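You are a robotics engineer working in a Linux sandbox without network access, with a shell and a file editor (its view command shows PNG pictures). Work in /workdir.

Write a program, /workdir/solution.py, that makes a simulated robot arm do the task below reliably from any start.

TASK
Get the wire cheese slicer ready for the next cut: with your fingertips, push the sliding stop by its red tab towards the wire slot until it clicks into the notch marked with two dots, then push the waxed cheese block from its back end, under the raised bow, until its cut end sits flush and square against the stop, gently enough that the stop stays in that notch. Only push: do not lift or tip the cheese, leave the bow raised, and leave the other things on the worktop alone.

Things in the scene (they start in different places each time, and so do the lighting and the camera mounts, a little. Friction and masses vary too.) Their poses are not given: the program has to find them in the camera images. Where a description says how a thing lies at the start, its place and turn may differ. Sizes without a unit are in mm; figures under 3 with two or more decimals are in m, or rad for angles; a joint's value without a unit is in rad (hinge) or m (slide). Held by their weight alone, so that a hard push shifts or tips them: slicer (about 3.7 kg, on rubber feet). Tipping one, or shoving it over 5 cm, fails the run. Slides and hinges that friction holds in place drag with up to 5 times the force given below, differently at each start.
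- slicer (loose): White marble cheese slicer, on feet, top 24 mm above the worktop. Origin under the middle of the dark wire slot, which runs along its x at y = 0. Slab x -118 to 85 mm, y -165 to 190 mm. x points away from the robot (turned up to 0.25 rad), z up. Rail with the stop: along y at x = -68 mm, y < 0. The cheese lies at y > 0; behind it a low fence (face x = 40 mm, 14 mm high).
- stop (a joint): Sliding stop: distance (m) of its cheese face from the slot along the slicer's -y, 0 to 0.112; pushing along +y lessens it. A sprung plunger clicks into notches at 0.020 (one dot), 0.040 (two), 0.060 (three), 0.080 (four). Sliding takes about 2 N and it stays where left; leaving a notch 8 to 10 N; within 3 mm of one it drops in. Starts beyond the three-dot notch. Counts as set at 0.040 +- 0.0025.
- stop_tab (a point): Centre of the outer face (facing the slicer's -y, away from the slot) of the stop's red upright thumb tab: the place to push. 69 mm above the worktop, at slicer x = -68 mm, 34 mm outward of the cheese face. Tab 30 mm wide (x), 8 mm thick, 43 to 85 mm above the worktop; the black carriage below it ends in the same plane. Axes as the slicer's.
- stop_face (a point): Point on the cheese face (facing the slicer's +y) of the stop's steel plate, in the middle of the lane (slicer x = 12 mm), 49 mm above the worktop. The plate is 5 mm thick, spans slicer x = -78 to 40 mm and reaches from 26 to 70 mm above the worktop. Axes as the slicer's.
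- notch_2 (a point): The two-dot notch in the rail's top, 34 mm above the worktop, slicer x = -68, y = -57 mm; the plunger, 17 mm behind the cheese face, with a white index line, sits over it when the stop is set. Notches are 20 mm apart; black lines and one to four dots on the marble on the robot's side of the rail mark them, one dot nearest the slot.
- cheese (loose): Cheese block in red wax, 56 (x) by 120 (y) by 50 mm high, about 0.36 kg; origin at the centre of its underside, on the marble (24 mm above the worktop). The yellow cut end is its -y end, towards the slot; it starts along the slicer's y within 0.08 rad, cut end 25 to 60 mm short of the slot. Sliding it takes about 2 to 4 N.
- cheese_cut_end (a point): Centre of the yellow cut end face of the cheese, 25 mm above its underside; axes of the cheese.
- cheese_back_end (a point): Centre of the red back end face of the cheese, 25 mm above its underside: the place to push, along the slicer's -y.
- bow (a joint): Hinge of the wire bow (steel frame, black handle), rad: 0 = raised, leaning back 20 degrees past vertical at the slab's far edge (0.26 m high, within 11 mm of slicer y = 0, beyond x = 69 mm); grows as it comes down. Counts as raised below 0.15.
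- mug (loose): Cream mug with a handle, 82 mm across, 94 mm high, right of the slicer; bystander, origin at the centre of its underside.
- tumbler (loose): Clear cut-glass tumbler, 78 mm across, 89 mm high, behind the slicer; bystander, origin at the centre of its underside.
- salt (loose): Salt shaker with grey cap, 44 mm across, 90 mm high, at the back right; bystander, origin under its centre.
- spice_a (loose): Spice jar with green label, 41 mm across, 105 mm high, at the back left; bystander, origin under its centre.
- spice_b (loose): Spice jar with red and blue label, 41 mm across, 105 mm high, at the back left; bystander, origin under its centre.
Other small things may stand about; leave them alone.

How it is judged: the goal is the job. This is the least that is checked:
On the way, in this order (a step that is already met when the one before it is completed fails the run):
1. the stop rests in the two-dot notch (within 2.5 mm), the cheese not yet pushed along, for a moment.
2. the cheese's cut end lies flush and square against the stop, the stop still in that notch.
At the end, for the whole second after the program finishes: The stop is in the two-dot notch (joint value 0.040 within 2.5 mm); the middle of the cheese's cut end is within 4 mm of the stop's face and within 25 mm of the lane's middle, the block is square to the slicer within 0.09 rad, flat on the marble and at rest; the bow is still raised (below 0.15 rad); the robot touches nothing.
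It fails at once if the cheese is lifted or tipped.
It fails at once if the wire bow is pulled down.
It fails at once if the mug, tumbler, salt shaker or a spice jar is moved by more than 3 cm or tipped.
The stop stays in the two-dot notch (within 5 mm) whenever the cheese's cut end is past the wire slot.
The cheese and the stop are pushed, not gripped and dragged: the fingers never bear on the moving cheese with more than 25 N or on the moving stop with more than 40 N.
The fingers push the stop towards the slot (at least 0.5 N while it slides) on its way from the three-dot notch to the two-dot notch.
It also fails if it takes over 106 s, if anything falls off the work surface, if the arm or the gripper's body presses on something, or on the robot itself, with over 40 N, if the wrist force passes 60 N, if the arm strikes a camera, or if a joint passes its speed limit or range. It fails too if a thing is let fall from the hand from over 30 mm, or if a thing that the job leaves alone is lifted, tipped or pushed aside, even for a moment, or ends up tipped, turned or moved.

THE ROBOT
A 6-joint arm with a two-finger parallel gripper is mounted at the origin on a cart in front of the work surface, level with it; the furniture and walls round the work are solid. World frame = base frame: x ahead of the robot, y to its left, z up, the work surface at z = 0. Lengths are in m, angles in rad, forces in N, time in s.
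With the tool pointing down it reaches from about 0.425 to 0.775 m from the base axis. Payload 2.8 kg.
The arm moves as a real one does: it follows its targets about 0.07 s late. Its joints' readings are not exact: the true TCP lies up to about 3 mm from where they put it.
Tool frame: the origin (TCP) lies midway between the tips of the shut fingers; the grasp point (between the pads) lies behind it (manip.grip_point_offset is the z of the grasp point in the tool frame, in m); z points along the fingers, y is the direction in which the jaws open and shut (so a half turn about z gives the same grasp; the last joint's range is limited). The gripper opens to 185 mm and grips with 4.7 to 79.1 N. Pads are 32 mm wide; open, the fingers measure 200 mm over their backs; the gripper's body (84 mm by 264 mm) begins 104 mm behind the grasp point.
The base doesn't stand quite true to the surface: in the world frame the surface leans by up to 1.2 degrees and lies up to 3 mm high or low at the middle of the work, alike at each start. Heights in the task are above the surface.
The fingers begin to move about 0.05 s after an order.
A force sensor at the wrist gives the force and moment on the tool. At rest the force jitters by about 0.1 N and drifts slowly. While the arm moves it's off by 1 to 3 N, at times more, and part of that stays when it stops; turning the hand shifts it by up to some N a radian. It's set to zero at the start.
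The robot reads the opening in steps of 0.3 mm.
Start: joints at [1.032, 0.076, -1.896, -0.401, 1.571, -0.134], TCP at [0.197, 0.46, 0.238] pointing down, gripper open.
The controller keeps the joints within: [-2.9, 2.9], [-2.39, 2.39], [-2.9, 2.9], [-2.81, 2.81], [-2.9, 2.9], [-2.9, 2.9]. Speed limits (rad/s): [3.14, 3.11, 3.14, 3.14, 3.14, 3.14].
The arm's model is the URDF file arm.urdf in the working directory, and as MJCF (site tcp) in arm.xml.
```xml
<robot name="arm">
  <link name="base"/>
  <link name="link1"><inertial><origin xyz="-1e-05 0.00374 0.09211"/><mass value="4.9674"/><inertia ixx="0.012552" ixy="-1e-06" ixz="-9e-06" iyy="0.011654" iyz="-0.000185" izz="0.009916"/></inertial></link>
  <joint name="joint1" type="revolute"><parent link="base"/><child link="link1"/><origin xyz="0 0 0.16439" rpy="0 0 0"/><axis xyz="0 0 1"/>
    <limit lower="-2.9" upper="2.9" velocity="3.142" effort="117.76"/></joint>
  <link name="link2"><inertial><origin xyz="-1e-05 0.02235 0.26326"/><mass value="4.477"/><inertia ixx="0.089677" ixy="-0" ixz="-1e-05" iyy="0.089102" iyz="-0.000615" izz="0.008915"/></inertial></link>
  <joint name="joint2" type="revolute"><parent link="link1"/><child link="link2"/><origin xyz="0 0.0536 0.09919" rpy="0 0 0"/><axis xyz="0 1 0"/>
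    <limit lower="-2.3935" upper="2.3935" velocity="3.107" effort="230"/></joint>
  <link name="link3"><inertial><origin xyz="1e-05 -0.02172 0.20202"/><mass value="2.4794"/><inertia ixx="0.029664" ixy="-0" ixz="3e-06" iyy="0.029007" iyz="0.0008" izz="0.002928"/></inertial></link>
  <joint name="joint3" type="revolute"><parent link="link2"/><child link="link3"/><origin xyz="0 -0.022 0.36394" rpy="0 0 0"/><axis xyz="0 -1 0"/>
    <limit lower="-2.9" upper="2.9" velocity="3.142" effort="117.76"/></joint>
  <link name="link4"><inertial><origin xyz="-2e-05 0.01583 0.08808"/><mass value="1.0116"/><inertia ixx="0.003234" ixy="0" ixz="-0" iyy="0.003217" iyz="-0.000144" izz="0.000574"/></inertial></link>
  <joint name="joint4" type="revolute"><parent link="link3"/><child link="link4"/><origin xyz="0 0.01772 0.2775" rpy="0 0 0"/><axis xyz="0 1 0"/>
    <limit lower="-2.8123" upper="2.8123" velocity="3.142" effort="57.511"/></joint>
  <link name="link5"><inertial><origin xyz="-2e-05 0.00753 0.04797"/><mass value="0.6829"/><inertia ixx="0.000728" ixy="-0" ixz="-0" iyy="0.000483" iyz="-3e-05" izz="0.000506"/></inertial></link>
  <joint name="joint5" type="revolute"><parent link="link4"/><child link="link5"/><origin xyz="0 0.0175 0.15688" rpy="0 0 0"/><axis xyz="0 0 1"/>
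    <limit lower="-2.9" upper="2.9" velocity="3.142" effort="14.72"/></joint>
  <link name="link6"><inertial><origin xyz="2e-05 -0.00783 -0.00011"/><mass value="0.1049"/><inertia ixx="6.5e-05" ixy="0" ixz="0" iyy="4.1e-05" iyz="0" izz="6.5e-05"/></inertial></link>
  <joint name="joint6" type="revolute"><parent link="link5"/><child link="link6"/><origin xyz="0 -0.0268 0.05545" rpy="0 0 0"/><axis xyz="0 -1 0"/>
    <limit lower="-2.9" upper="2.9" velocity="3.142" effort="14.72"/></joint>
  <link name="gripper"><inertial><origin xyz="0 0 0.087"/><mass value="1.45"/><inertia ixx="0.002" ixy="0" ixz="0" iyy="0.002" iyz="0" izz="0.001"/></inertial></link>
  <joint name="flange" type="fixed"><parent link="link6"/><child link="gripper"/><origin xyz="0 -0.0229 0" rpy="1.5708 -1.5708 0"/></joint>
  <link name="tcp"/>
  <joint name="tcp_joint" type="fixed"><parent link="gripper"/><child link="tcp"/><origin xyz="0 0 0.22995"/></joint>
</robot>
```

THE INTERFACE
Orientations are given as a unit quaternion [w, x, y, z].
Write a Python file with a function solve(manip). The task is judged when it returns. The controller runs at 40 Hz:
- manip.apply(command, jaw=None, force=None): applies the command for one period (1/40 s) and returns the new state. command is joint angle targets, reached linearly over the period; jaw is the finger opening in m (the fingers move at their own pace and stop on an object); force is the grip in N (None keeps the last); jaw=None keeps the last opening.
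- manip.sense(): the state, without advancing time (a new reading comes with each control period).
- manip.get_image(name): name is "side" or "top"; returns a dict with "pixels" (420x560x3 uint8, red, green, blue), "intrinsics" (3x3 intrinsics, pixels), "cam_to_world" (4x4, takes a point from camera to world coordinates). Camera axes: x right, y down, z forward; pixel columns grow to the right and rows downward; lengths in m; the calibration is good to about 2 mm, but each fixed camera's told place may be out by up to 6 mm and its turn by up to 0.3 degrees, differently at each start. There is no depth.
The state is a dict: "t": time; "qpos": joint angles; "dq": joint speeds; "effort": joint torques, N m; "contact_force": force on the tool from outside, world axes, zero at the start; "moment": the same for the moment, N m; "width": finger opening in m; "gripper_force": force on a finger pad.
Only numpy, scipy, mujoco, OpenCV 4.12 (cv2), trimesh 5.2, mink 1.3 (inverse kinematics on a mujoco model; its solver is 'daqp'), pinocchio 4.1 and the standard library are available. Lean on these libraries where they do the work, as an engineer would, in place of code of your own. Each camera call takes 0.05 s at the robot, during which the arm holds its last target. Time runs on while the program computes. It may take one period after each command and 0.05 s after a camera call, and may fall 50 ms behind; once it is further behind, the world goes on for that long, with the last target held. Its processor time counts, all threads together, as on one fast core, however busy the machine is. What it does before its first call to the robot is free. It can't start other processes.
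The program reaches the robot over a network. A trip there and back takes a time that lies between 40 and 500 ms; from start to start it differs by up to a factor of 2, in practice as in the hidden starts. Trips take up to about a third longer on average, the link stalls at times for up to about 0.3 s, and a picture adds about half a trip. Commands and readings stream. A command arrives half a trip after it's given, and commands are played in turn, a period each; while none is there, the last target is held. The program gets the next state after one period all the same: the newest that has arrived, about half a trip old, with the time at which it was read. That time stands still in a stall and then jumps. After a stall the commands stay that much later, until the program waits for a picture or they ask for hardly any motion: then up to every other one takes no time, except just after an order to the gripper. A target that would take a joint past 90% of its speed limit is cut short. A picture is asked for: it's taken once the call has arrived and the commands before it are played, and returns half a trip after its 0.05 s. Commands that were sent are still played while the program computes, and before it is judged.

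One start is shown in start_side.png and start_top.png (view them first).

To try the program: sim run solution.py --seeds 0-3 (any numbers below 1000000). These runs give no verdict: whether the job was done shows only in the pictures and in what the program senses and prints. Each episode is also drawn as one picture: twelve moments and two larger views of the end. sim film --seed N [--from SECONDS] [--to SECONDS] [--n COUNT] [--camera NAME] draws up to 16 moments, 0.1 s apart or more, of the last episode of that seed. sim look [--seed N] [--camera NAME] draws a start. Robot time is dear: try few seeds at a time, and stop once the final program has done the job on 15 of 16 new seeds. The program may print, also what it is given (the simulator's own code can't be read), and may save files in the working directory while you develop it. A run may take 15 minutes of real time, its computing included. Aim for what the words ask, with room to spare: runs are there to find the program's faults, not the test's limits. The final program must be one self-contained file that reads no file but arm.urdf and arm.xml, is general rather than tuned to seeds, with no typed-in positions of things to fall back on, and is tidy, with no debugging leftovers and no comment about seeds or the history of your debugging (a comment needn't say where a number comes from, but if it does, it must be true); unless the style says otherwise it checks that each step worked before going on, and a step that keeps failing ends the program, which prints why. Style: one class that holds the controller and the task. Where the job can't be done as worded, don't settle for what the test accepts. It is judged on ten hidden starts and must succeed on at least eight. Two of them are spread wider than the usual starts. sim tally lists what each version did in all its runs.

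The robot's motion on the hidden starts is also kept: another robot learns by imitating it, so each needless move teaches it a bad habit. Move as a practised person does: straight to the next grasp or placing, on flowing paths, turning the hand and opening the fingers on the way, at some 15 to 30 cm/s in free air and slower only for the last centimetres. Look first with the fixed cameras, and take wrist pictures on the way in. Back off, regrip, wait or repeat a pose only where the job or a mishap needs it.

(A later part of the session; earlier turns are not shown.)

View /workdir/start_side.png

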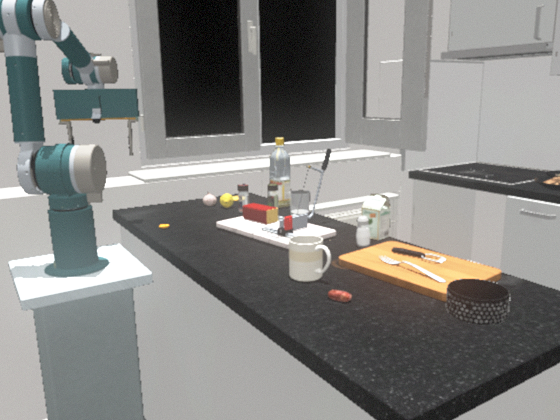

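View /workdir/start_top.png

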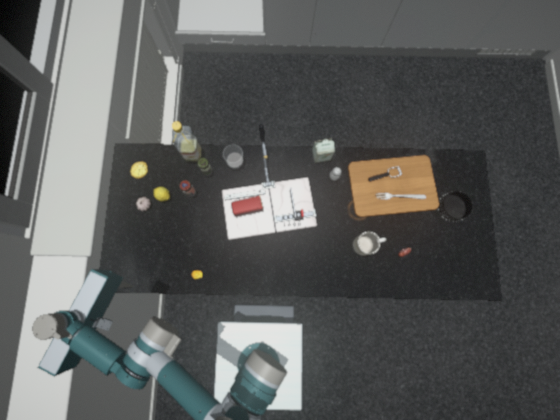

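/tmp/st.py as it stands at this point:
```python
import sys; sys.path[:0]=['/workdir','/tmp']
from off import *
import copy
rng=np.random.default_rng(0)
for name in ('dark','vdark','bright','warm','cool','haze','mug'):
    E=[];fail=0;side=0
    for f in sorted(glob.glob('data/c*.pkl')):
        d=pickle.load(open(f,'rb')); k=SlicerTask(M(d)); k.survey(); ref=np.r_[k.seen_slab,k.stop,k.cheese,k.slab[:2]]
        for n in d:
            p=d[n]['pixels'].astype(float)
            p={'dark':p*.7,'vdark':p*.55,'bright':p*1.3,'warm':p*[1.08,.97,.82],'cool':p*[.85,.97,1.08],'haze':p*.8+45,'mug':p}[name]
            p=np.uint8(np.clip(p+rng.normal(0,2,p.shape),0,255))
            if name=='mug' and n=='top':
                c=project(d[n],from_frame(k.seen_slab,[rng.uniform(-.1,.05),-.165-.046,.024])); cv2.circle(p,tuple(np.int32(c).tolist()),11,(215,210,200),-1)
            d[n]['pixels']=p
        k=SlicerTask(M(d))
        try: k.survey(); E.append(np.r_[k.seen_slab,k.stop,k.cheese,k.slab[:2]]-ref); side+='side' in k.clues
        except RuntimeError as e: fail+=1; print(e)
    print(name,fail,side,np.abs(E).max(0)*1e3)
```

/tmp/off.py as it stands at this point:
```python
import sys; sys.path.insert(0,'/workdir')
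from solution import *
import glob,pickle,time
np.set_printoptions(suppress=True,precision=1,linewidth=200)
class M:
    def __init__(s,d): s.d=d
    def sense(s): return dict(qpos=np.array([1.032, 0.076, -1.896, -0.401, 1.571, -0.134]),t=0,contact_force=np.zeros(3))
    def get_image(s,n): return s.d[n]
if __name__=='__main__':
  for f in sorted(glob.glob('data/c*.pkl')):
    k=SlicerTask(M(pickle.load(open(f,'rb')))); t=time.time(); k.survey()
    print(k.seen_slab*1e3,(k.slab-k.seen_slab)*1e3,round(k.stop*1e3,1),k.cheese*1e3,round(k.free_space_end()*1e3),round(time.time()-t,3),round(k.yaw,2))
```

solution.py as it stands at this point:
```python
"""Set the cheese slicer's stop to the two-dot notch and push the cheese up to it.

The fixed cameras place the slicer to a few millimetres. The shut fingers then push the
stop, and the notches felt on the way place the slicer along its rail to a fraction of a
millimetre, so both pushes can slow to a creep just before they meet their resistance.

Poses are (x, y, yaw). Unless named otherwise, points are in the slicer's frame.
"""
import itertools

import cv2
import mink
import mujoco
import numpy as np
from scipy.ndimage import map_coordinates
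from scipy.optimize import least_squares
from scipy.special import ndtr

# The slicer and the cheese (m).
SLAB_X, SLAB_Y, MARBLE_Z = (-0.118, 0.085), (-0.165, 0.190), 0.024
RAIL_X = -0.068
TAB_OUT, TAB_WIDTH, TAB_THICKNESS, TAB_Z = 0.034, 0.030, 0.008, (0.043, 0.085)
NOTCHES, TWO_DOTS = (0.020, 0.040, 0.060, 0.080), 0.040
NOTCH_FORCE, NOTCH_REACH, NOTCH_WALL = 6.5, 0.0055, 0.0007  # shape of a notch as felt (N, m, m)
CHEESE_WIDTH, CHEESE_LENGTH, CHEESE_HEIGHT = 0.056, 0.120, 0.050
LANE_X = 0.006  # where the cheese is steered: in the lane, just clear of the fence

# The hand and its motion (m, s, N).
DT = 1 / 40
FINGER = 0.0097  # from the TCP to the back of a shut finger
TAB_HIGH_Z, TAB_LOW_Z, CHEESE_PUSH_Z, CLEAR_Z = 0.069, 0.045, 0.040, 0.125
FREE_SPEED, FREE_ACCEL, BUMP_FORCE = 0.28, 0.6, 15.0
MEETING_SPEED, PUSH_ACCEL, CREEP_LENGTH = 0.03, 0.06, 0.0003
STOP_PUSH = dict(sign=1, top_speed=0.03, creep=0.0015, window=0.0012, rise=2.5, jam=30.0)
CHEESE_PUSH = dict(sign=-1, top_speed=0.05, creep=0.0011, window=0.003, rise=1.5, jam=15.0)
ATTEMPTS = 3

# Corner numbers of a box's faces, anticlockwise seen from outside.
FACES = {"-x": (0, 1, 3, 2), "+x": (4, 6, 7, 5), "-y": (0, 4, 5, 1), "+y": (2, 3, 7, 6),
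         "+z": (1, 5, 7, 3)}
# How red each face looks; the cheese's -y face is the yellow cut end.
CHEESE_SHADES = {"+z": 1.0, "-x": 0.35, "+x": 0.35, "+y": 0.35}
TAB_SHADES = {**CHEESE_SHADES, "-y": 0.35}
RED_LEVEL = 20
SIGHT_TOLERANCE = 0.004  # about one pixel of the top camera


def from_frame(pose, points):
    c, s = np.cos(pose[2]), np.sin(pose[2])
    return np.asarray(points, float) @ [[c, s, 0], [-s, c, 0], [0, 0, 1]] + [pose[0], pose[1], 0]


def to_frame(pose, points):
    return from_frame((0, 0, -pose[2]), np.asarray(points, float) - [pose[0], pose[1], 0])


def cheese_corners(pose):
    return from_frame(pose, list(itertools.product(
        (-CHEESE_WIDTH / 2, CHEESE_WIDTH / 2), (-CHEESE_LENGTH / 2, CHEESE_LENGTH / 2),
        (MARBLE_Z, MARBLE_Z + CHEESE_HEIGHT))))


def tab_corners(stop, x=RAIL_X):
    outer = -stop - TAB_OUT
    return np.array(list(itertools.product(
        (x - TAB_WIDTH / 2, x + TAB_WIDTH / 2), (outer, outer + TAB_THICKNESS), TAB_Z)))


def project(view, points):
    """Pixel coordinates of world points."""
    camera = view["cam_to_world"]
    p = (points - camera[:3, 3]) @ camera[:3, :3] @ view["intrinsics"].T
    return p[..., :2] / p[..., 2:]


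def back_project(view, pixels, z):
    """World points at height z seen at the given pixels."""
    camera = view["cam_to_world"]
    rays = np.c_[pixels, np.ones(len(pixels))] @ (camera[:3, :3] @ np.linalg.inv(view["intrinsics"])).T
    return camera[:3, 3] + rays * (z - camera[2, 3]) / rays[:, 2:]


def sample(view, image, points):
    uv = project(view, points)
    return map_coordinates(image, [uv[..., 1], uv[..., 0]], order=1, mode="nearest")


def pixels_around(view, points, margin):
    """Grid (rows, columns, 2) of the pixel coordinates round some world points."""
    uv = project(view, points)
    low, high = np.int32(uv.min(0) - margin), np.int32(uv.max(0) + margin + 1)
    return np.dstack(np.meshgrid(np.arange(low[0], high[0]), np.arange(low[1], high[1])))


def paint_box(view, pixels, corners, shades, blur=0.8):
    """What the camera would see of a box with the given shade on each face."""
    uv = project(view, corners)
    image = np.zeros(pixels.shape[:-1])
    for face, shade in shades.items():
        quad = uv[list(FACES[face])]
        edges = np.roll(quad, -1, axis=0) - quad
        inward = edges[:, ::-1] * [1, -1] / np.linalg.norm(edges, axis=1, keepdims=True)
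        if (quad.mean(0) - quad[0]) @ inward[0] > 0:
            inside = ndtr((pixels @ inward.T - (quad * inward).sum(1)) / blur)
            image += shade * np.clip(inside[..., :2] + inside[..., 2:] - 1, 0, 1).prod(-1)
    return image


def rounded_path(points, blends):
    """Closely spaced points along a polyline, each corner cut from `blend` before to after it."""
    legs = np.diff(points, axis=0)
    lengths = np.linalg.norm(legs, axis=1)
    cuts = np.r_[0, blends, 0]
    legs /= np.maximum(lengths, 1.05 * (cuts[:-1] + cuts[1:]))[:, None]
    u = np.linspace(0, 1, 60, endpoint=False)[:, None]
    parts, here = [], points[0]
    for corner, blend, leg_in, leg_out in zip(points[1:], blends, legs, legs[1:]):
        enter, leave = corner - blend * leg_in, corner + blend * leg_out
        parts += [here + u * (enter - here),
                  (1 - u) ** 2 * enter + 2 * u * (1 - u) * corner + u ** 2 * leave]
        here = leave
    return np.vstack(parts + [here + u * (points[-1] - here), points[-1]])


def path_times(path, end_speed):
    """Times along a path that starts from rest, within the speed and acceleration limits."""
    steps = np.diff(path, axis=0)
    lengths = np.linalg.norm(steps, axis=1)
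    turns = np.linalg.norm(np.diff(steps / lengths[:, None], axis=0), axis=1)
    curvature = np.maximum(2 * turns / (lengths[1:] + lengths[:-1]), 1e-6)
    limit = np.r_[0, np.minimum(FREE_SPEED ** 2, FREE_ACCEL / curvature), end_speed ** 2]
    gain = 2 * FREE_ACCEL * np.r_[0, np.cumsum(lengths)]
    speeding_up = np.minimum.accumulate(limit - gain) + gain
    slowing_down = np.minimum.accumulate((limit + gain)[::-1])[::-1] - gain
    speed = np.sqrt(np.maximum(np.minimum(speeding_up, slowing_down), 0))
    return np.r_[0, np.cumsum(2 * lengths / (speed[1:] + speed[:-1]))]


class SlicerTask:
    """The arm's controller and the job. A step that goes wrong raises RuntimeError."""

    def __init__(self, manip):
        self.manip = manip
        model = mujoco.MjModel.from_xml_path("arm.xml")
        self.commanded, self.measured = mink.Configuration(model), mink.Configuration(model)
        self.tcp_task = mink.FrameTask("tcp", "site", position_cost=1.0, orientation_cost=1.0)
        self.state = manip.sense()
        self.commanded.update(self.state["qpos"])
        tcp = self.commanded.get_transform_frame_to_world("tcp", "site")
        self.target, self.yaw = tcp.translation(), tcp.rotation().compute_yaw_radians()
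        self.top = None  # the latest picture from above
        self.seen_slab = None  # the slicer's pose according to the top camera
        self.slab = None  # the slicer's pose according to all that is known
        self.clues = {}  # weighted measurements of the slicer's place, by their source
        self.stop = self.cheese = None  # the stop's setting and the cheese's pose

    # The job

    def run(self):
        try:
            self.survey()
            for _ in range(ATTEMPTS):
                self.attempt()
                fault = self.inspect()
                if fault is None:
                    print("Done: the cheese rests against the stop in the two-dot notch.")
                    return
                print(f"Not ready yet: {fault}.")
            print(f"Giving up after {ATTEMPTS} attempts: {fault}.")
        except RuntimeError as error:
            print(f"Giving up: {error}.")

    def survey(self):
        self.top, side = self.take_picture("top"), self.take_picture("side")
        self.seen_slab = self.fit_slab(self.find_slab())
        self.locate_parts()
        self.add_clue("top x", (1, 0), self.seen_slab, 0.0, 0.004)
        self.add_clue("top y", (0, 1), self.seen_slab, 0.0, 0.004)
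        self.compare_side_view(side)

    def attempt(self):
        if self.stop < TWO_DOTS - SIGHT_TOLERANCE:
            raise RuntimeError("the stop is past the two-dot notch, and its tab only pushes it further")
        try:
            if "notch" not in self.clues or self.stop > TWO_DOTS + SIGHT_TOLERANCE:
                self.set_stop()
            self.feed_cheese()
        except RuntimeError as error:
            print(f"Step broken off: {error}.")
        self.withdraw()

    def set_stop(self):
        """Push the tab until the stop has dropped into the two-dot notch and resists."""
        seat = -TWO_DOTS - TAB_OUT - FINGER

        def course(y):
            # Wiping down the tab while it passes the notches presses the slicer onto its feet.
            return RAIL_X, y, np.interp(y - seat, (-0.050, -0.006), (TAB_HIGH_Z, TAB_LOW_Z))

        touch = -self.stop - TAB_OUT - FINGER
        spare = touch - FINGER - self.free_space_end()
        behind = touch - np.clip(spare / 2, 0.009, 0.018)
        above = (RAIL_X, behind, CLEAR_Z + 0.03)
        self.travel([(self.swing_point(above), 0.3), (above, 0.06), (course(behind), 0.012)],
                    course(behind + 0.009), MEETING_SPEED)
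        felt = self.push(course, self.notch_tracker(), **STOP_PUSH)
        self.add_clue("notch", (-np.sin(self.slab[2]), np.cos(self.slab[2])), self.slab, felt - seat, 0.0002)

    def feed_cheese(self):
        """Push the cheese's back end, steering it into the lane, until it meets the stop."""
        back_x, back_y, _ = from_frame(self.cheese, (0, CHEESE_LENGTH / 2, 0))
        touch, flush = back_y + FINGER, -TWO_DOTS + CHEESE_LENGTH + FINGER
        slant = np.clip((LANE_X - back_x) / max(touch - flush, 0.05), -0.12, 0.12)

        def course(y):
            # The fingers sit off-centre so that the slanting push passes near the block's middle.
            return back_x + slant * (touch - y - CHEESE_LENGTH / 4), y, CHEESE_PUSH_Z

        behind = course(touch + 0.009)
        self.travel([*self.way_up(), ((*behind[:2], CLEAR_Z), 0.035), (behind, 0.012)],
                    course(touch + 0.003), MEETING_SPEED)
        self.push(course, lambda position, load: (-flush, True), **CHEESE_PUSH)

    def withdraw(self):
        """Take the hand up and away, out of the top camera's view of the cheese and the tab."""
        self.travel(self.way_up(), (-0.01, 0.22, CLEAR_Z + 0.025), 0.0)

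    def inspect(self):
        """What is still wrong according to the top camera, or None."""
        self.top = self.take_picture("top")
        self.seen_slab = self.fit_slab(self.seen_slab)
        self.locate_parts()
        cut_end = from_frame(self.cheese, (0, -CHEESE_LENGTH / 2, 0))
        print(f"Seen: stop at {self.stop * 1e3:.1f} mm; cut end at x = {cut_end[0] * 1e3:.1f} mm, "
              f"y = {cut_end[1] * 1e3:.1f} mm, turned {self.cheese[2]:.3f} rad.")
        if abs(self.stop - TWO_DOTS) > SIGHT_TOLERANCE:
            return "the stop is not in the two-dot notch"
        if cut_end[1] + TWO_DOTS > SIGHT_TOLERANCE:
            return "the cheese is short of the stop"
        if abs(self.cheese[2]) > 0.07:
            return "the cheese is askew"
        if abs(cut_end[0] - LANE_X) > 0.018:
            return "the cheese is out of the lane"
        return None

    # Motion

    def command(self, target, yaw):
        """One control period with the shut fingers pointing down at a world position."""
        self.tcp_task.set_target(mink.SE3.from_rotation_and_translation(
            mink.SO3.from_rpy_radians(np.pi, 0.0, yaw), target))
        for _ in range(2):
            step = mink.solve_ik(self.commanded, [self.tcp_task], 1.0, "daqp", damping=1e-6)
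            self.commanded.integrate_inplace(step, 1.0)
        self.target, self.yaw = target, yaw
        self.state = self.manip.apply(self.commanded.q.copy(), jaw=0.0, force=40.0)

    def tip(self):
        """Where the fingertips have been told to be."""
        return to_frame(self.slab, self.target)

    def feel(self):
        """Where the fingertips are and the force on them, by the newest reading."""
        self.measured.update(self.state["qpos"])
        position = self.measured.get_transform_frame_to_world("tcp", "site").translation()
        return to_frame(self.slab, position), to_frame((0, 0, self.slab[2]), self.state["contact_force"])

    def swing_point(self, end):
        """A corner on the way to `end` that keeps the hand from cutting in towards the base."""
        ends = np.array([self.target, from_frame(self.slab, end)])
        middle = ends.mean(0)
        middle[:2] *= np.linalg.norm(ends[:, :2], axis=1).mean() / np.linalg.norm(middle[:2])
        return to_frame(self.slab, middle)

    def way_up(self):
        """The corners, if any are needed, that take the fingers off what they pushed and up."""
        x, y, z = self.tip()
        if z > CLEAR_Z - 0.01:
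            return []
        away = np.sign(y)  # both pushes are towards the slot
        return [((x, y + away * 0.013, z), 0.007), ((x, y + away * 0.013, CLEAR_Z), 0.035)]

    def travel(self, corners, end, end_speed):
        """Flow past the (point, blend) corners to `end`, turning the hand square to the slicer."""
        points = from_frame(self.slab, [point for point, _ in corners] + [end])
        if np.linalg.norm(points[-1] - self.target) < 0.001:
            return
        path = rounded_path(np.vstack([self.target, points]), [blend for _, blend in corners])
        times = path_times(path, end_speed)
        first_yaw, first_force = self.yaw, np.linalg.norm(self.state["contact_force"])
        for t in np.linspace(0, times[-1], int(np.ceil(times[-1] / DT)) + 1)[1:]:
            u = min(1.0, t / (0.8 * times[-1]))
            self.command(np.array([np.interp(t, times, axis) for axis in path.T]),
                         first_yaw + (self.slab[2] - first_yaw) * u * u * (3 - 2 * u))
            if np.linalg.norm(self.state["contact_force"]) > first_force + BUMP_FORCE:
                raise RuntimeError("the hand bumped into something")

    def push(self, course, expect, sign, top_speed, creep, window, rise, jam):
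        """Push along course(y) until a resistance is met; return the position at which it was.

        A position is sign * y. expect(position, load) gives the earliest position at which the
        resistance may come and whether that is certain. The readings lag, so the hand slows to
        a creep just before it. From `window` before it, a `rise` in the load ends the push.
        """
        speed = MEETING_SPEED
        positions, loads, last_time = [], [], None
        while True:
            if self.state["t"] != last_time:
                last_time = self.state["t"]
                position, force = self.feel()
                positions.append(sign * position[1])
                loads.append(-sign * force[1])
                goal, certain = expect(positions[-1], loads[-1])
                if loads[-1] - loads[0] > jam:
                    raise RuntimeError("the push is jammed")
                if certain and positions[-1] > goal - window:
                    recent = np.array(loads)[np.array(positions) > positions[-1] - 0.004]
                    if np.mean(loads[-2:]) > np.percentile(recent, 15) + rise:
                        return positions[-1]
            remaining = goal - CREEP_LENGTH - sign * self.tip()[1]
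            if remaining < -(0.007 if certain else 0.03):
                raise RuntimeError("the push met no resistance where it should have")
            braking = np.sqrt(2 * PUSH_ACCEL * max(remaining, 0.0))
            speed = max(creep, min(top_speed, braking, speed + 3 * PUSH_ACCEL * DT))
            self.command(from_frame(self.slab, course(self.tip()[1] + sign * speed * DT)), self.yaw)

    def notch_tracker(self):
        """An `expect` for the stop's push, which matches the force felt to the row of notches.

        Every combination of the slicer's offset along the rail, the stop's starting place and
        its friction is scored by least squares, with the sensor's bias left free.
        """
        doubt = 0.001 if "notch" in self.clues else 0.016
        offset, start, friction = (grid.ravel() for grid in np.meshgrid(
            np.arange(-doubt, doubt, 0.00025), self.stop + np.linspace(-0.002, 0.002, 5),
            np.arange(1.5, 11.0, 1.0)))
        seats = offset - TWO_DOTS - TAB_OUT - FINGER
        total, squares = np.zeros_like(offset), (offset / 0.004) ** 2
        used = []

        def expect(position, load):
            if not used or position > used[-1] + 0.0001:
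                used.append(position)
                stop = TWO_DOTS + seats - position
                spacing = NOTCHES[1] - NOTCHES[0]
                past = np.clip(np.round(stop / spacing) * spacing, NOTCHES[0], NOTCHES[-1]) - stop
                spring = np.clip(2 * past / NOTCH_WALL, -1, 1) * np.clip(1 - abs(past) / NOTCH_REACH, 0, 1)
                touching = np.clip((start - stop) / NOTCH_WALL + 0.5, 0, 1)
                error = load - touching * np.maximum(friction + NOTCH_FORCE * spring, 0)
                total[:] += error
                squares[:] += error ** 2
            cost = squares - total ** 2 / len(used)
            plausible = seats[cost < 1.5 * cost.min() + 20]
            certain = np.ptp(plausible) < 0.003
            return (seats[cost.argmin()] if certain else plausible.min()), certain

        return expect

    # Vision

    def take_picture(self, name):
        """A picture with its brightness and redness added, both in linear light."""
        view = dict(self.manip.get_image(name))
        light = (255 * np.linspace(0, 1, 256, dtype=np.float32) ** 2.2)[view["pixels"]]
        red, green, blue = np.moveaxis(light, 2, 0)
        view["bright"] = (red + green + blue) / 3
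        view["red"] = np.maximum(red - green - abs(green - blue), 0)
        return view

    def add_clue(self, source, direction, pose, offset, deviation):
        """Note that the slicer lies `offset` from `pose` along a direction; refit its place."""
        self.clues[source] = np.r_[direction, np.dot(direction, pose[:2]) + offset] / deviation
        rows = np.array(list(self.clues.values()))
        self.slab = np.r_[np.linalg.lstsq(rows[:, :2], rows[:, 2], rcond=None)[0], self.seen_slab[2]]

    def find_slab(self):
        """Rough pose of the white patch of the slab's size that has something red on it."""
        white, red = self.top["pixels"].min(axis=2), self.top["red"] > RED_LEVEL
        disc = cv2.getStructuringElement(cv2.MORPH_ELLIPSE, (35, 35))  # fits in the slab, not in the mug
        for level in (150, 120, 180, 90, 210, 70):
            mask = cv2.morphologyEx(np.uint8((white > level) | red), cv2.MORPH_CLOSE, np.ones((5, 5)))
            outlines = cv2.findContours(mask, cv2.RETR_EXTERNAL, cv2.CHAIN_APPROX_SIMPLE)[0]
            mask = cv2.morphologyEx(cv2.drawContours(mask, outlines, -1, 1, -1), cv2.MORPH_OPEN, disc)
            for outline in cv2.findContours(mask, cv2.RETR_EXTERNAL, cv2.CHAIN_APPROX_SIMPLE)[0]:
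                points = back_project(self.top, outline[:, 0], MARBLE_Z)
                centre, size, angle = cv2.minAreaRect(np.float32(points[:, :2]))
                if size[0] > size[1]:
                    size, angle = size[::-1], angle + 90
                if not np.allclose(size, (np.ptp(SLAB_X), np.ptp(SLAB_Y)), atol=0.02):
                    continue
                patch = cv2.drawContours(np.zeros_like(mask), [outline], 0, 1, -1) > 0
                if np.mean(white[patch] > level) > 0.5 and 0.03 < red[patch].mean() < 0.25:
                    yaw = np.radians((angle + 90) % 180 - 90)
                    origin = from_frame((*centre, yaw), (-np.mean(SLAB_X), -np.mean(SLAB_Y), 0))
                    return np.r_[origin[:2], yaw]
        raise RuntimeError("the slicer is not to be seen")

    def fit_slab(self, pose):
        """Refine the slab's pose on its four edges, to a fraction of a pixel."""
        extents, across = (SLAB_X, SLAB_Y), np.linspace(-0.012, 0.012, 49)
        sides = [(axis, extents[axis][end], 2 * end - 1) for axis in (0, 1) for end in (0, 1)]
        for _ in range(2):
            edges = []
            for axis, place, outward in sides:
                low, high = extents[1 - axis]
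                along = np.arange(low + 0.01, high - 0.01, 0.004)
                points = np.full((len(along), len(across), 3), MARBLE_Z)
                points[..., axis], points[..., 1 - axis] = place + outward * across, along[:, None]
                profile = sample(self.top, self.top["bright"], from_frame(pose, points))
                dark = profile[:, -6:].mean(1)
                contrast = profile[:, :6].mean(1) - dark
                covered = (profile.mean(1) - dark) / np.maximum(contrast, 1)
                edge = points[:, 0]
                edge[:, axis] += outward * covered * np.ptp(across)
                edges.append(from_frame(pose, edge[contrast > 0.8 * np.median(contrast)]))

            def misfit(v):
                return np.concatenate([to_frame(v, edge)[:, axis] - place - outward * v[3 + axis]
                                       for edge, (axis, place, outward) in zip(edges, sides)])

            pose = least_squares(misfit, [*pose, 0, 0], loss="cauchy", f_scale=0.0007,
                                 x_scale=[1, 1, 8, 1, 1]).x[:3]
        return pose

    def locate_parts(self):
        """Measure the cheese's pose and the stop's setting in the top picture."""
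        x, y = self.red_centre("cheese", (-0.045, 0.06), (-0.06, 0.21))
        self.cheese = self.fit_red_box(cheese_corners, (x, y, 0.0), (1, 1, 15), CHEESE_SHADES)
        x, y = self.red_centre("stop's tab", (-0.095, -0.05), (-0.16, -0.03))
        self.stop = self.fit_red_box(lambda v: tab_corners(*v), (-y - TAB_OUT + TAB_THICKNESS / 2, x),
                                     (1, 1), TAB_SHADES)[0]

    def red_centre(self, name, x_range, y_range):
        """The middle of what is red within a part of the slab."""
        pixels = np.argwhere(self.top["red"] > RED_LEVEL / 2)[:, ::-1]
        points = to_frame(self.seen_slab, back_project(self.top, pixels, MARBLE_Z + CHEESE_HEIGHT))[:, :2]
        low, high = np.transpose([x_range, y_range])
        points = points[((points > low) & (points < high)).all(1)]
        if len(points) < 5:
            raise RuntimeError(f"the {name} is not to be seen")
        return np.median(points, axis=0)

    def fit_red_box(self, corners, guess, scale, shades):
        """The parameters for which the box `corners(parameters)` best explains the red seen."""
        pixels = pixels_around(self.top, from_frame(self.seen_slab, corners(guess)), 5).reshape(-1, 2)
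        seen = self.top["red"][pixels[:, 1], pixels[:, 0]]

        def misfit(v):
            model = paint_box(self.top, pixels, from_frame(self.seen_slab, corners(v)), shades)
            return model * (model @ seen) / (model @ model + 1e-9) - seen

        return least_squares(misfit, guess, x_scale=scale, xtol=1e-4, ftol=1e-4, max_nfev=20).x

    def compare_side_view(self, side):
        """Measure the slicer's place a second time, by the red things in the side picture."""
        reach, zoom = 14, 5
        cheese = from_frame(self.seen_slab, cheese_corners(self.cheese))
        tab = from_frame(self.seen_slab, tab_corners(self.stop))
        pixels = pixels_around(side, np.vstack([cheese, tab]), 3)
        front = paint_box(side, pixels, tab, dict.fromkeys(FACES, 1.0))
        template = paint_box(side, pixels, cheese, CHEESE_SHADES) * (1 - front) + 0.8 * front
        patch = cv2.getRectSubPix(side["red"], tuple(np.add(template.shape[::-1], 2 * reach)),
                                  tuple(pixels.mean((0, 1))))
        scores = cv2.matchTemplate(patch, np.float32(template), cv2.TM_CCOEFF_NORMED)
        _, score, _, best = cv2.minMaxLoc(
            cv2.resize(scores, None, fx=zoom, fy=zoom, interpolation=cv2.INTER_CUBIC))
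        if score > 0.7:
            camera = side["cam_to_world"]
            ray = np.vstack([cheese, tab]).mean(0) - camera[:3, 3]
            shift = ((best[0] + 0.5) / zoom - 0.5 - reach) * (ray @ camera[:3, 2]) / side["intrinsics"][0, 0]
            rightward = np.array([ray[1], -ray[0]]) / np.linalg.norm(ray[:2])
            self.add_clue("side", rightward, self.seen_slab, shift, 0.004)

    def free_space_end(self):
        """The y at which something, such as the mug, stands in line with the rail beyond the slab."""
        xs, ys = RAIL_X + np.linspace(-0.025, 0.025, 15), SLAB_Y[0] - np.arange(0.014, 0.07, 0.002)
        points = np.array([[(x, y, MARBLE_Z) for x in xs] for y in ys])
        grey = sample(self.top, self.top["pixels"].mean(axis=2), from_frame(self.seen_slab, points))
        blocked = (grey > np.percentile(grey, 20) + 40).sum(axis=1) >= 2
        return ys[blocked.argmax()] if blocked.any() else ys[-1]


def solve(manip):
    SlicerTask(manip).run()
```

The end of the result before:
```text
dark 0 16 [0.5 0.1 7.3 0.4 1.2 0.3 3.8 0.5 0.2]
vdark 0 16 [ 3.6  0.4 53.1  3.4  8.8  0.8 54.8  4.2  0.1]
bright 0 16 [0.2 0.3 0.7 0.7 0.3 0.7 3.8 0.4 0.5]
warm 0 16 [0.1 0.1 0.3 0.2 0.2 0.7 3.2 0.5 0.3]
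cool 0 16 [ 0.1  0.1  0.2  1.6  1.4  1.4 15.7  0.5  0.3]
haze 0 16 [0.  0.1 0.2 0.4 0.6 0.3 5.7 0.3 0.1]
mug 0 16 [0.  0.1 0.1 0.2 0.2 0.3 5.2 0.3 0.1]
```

```bash
cd /workdir; python - <<'E'
s=open('solution.py').read()
def rep(a,b):
    global s
    assert s.count(a)==1,a
    s=s.replace(a,b)
rep("        for level in (150, 120, 180, 90, 210, 70):","        candidates = []\n        for level in (70, 95, 120, 150, 180, 210):")
rep("""                points = back_project(self.top, outline[:, 0], MARBLE_Z)
                centre, size, angle = cv2.minAreaRect(np.float32(points[:, :2]))""","""                points = np.float32(back_project(self.top, outline[:, 0], MARBLE_Z)[:, :2])
                centre, size, angle = cv2.minAreaRect(points)""")
rep("""                    return np.r_[origin[:2], yaw]
        raise RuntimeError("the slicer is not to be seen")
""","""                    candidates.append((cv2.contourArea(points) / np.prod(size), *origin[:2], yaw))
        if not candidates:
            raise RuntimeError("the slicer is not to be seen")
        return np.array(max(candidates)[1:])
""")
rep("Rough pose of the white patch of the slab's size that has something red on it.","Rough pose of the most rectangular white patch of the slab's size with some red on it.")
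rep("""        for _ in range(2):
            edges = []""","""        for _ in range(3):
            edges = []""")
open('solution.py','w').write(s)
E
python /tmp/st.py; python /tmp/off.py | head -4
```

```text
dark 0 16 [0.  0.1 0.4 0.1 0.2 0.3 4.5 0.3 0.2]
vdark 0 16 [0.  0.  0.2 0.2 0.2 0.3 5.6 0.3 0.1]
bright 0 16 [0.2 0.3 0.7 0.7 0.3 0.7 3.8 0.4 0.5]
warm 0 16 [0.1 0.1 0.3 0.2 0.2 0.7 3.2 0.5 0.3]
cool 0 16 [ 0.1  0.1  0.2  1.6  1.4  1.4 15.7  0.5  0.3]
haze 0 16 [0.  0.1 0.2 0.4 0.6 0.3 5.7 0.3 0.2]
mug 0 16 [0.  0.1 0.1 0.1 0.2 0.3 5.2 0.3 0.1]
[ 564.8   60.5 -246.2] [-2.   1.1  0. ] 90.8 [  1.5 116.7  41. ] -235 0.125 1.17
[ 577.6  -50.8 -206.3] [-2.7  1.5  0. ] 80.2 [ -0.5 110.3 -60.7] -235 0.129 1.17
[556.8 -89.7  42.8] [-0.3  0.2  0. ] 97.8 [ -4.5  99.6 -55.9] -235 0.115 1.17
[578.2 141.5 223.5] [ 5.7 -2.9  0. ] 90.0 [ -2.4  99.  -14.1] -235 0.095 1.17
```

```bash
cd /workdir; sim run solution.py --seeds 200-207 | grep -vE "drawn|printed:"
```

```text
seed 200: ran (14.67 s)
  peaks (forces smoothed over 0.04 s; joint_speed as a share of its limit): {'wrist_N': 13.36, 'joint_speed': 0.26}
    Seen: stop at 40.0 mm; cut end at x = 6.3 mm, y = -40.7 mm, turned 0.004 rad.
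    Done: the cheese rests against the stop in the two-dot notch.
seed 201: ran (15.69 s)
  peaks (forces smoothed over 0.04 s; joint_speed as a share of its limit): {'wrist_N': 16.59, 'joint_speed': 0.26}
    Seen: stop at 39.4 mm; cut end at x = 5.4 mm, y = -40.2 mm, turned 0.004 rad.
    Done: the cheese rests against the stop in the two-dot notch.
seed 202: ran (15.45 s)
  peaks (forces smoothed over 0.04 s; joint_speed as a share of its limit): {'wrist_N': 20.58, 'joint_speed': 0.26}
    Seen: stop at 39.5 mm; cut end at x = 3.6 mm, y = -40.2 mm, turned 0.005 rad.
    Done: the cheese rests against the stop in the two-dot notch.
seed 203: ran (16.67 s, 0.05 s of it while the program computed)
  peaks (forces smoothed over 0.04 s; joint_speed as a share of its limit): {'wrist_N': 21.23, 'joint_speed': 0.25}
    Seen: stop at 40.7 mm; cut end at x = 6.8 mm, y = -42.2 mm, turned 0.001 rad.
    Done: the cheese rests against the stop in the two-dot notch.
seed 204: ran (16.3 s)
  peaks (forces smoothed over 0.04 s; joint_speed as a share of its limit): {'wrist_N': 16.42, 'joint_speed': 0.26}
    Seen: stop at 40.1 mm; cut end at x = 4.8 mm, y = -41.5 mm, turned 0.008 rad.
    Done: the cheese rests against the stop in the two-dot notch.
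seed 205: ran (15.15 s, 0.07 s of it while the program computed)
  peaks (forces smoothed over 0.04 s; joint_speed as a share of its limit): {'wrist_N': 15.59, 'joint_speed': 0.23}
    Seen: stop at 40.2 mm; cut end at x = 5.0 mm, y = -42.3 mm, turned 0.001 rad.
    Done: the cheese rests against the stop in the two-dot notch.
seed 206: ran (15.79 s)
  peaks (forces smoothed over 0.04 s; joint_speed as a share of its limit): {'wrist_N': 20.63, 'joint_speed': 0.3}
    Seen: stop at 39.1 mm; cut end at x = 5.6 mm, y = -39.8 mm, turned 0.010 rad.
    Done: the cheese rests against the stop in the two-dot notch.
seed 207: ran (15.57 s)
  peaks (forces smoothed over 0.04 s; joint_speed as a share of its limit): {'wrist_N': 14.31, 'joint_speed': 0.23}
    Seen: stop at 39.8 mm; cut end at x = 6.4 mm, y = -39.9 mm, turned 0.010 rad.
    Done: the cheese rests against the stop in the two-dot notch.
8 run
```

```bash
cd /workdir; sim run solution.py --seeds 208-215 | grep -vE "drawn|printed:"; python - <<'E'
import cv2,glob,numpy as np
ims=[]
for s in range(200,216):
    im=cv2.imread(glob.glob(f'pics/film_*_{s}.png')[0])
    a=cv2.resize(im[20:200,90:270],(225,225)); b=cv2.resize(im[675+40:675+400,600+180:600+540],(225,225),interpolation=cv2.INTER_AREA)
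    t=cv2.resize(im[675+120:675+300,170:410],(450,338),interpolation=cv2.INTER_CUBIC)
    ims.append(np.vstack([np.hstack([a,b])[30:190],t[20:320]]))
cv2.imwrite('/tmp/z.png',cv2.convertScaleAbs(np.vstack([np.hstack(ims[i:i+4]) for i in range(0,16,4)]),alpha=1.15))
E
sim tally solution.py
```

View /tmp/z.png

```text
seed 208: ran (15.2 s)
  peaks (forces smoothed over 0.04 s; joint_speed as a share of its limit): {'wrist_N': 17.18, 'joint_speed': 0.2}
    Seen: stop at 39.6 mm; cut end at x = 4.7 mm, y = -41.3 mm, turned 0.001 rad.
    Done: the cheese rests against the stop in the two-dot notch.
seed 209: ran (14.87 s)
  peaks (forces smoothed over 0.04 s; joint_speed as a share of its limit): {'wrist_N': 17.87, 'joint_speed': 0.28}
    Seen: stop at 39.9 mm; cut end at x = 5.2 mm, y = -40.2 mm, turned 0.009 rad.
    Done: the cheese rests against the stop in the two-dot notch.
seed 210: ran (16.44 s)
  peaks (forces smoothed over 0.04 s; joint_speed as a share of its limit): {'wrist_N': 15.37, 'joint_speed': 0.26}
    Seen: stop at 38.9 mm; cut end at x = 5.0 mm, y = -40.1 mm, turned -0.004 rad.
    Done: the cheese rests against the stop in the two-dot notch.
seed 211: ran (15.6 s, 0.06 s of it while the program computed)
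  peaks (forces smoothed over 0.04 s; joint_speed as a share of its limit): {'wrist_N': 18.54, 'joint_speed': 0.24}
    Seen: stop at 39.8 mm; cut end at x = 6.2 mm, y = -40.2 mm, turned 0.014 rad.
    Done: the cheese rests against the stop in the two-dot notch.
seed 212: ran (15.42 s, 0.07 s of it while the program computed)
  peaks (forces smoothed over 0.04 s; joint_speed as a share of its limit): {'wrist_N': 18.13, 'joint_speed': 0.26}
    Seen: stop at 39.8 mm; cut end at x = 1.6 mm, y = -40.4 mm, turned -0.003 rad.
    Done: the cheese rests against the stop in the two-dot notch.
seed 213: ran (15.73 s)
  peaks (forces smoothed over 0.04 s; joint_speed as a share of its limit): {'wrist_N': 17.39, 'joint_speed': 0.31}
    Seen: stop at 40.1 mm; cut end at x = 6.4 mm, y = -40.9 mm, turned 0.003 rad.
    Done: the cheese rests against the stop in the two-dot notch.
seed 214: ran (15.29 s)
  peaks (forces smoothed over 0.04 s; joint_speed as a share of its limit): {'wrist_N': 20.56, 'joint_speed': 0.24}
    Seen: stop at 39.5 mm; cut end at x = 5.2 mm, y = -40.0 mm, turned 0.008 rad.
    Done: the cheese rests against the stop in the two-dot notch.
seed 215: ran (15.74 s)
  peaks (forces smoothed over 0.04 s; joint_speed as a share of its limit): {'wrist_N': 19.36, 'joint_speed': 0.2}
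    Seen: stop at 39.5 mm; cut end at x = 4.2 mm, y = -40.3 mm, turned -0.003 rad.
    Done: the cheese rests against the stop in the two-dot notch.
8 run
version 1, cap.py: 16 runs, on seeds 0-15; peak wrist force 0 N, highest fall 0 mm, largest shift of a thing to be left alone 0 mm
version 2, exp.py: 3 runs, on seeds 0-2; peak wrist force 13 N, highest fall 0 mm, largest shift of a thing to be left alone 0 mm
version 3, dbg.py: 4 runs, on seeds 0-3; peak wrist force 13 N, highest fall 0 mm, largest shift of a thing to be left alone 0 mm
version 4, dbg.py: 6 runs, on seeds 7-12; peak wrist force 17 N, highest fall 0 mm, largest shift of a thing to be left alone 0 mm
version 5, dbg.py: 4 runs, on seeds 8-11; peak wrist force 21 N, highest fall 0 mm, largest shift of a thing to be left alone 0 mm
version 6, solution.py: 8 runs, on seeds 100-107; peak wrist force 20 N, highest fall 0 mm, largest shift of a thing to be left alone 0 mm
version 7, solution.py as it stands: 16 runs, on seeds 200-215; peak wrist force 21 N, highest fall 0 mm, largest shift of a thing to be left alone 0 mm
```

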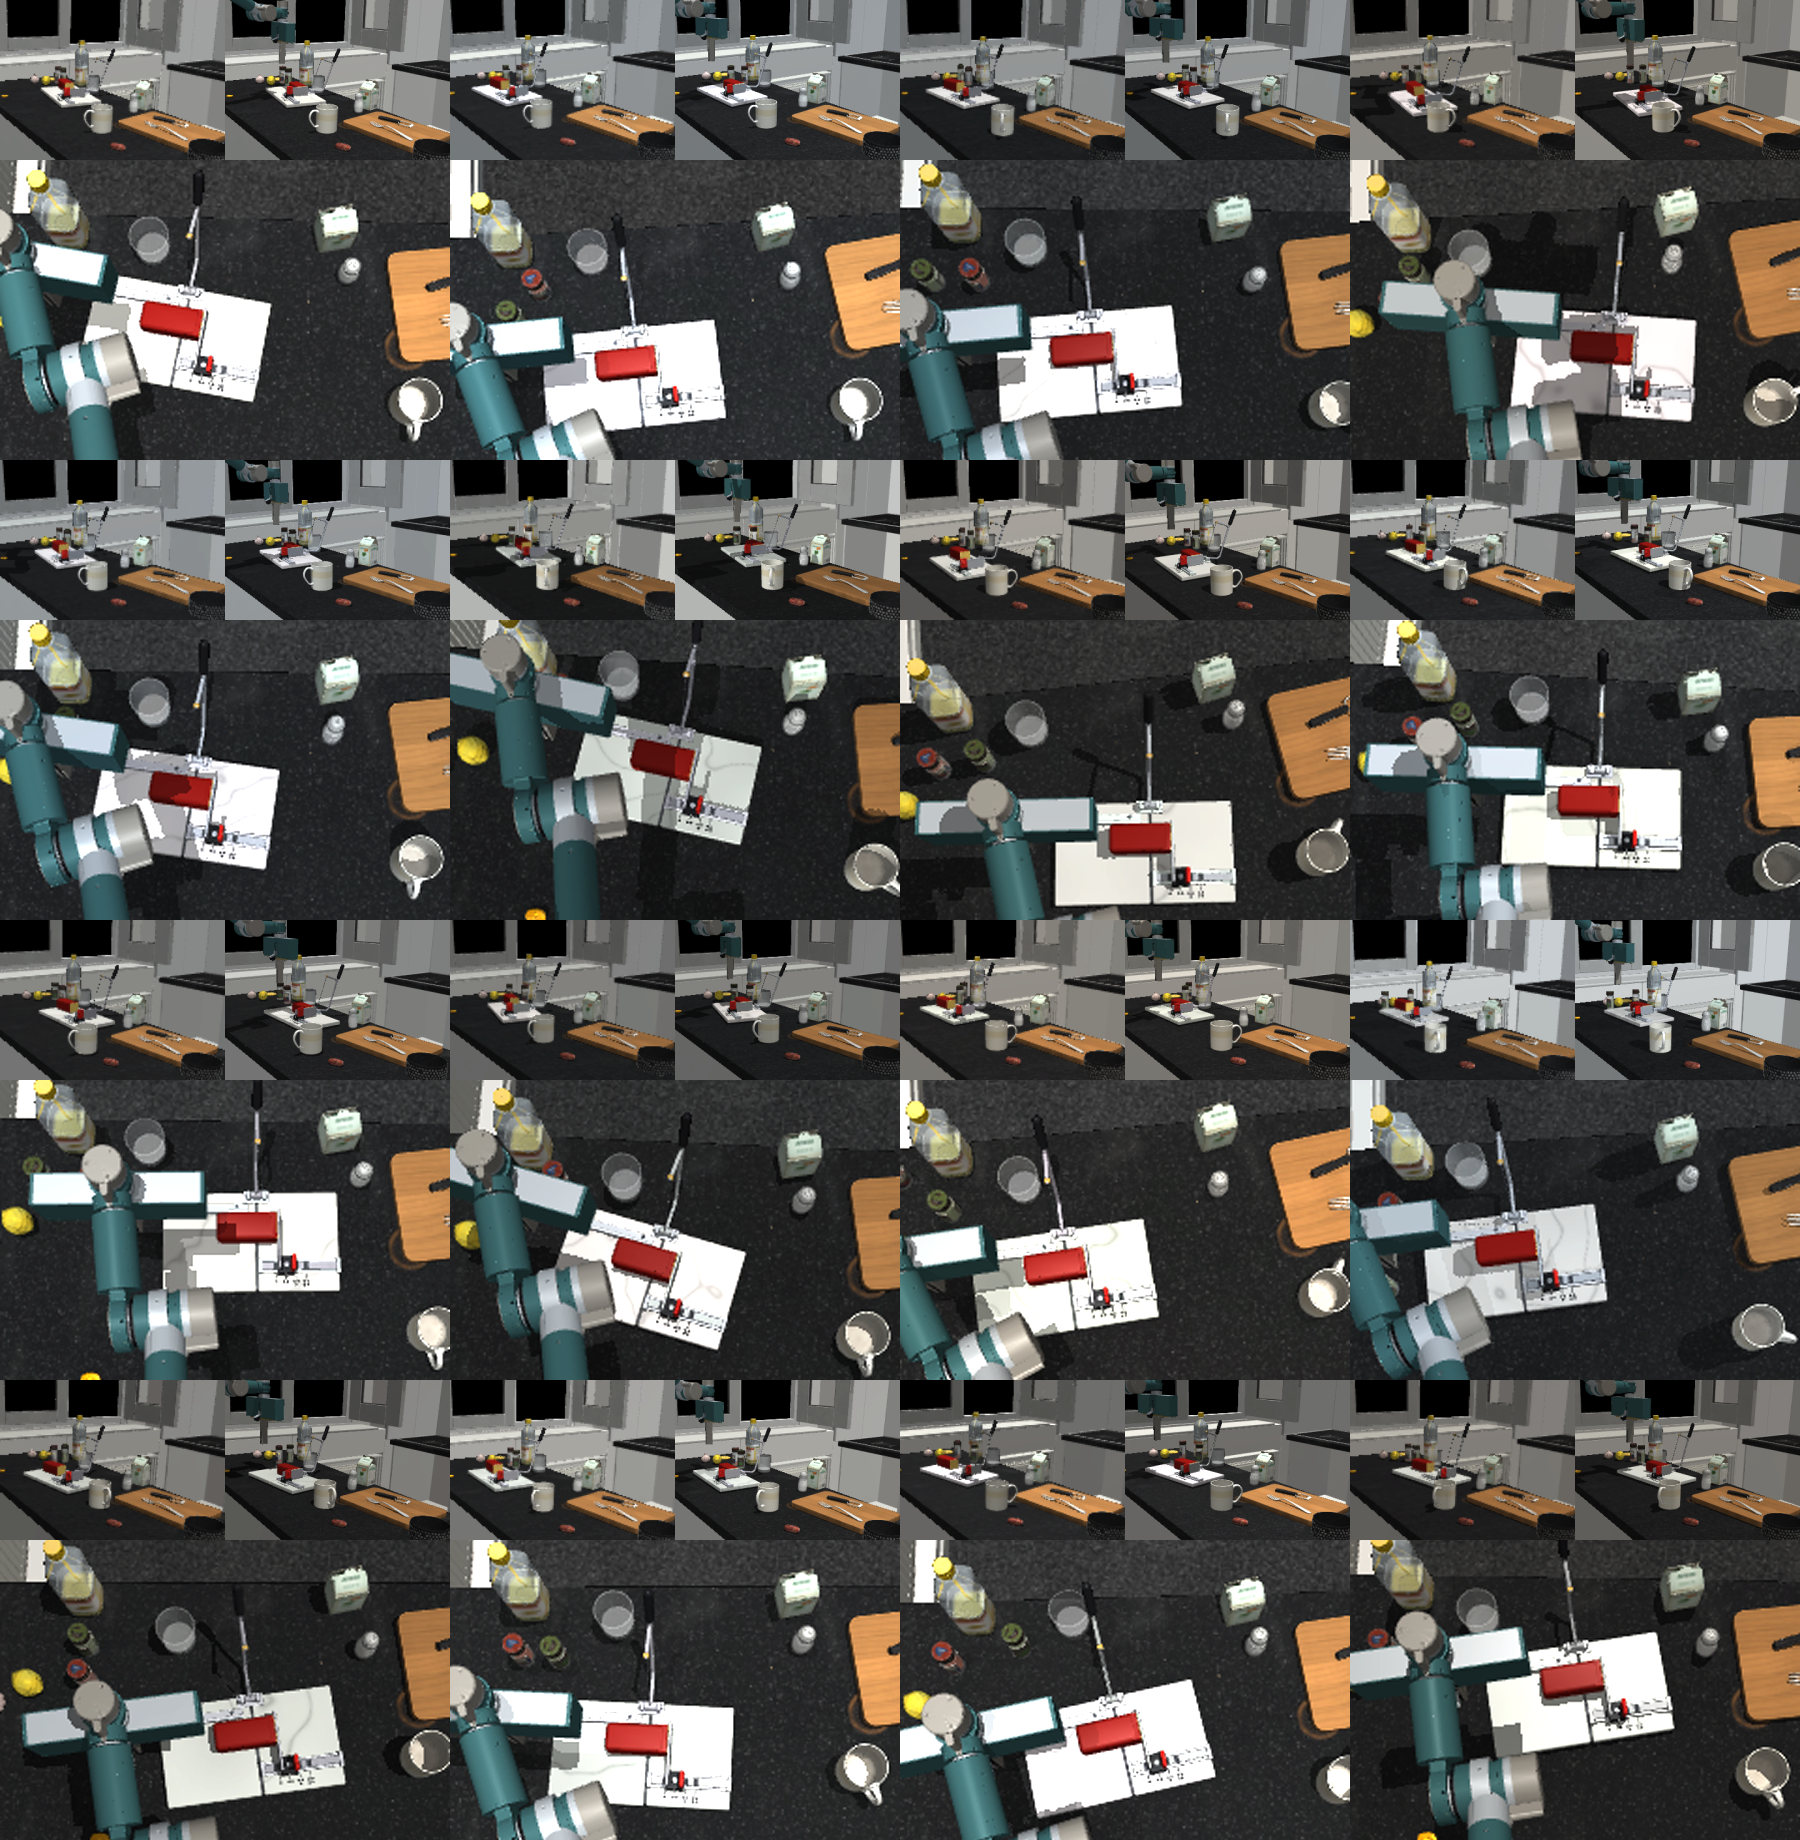

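```bash
cd /workdir; rm -rf cap.py exp.py dbg.py perc.py data __pycache__; grep -nE "open\(|pickle|seed|debug" solution.py; wc -l solution.py; ls
```

```text
487 solution.py
arm.urdf
arm.xml
pics
solution.py
start_side.png
start_top.png
```

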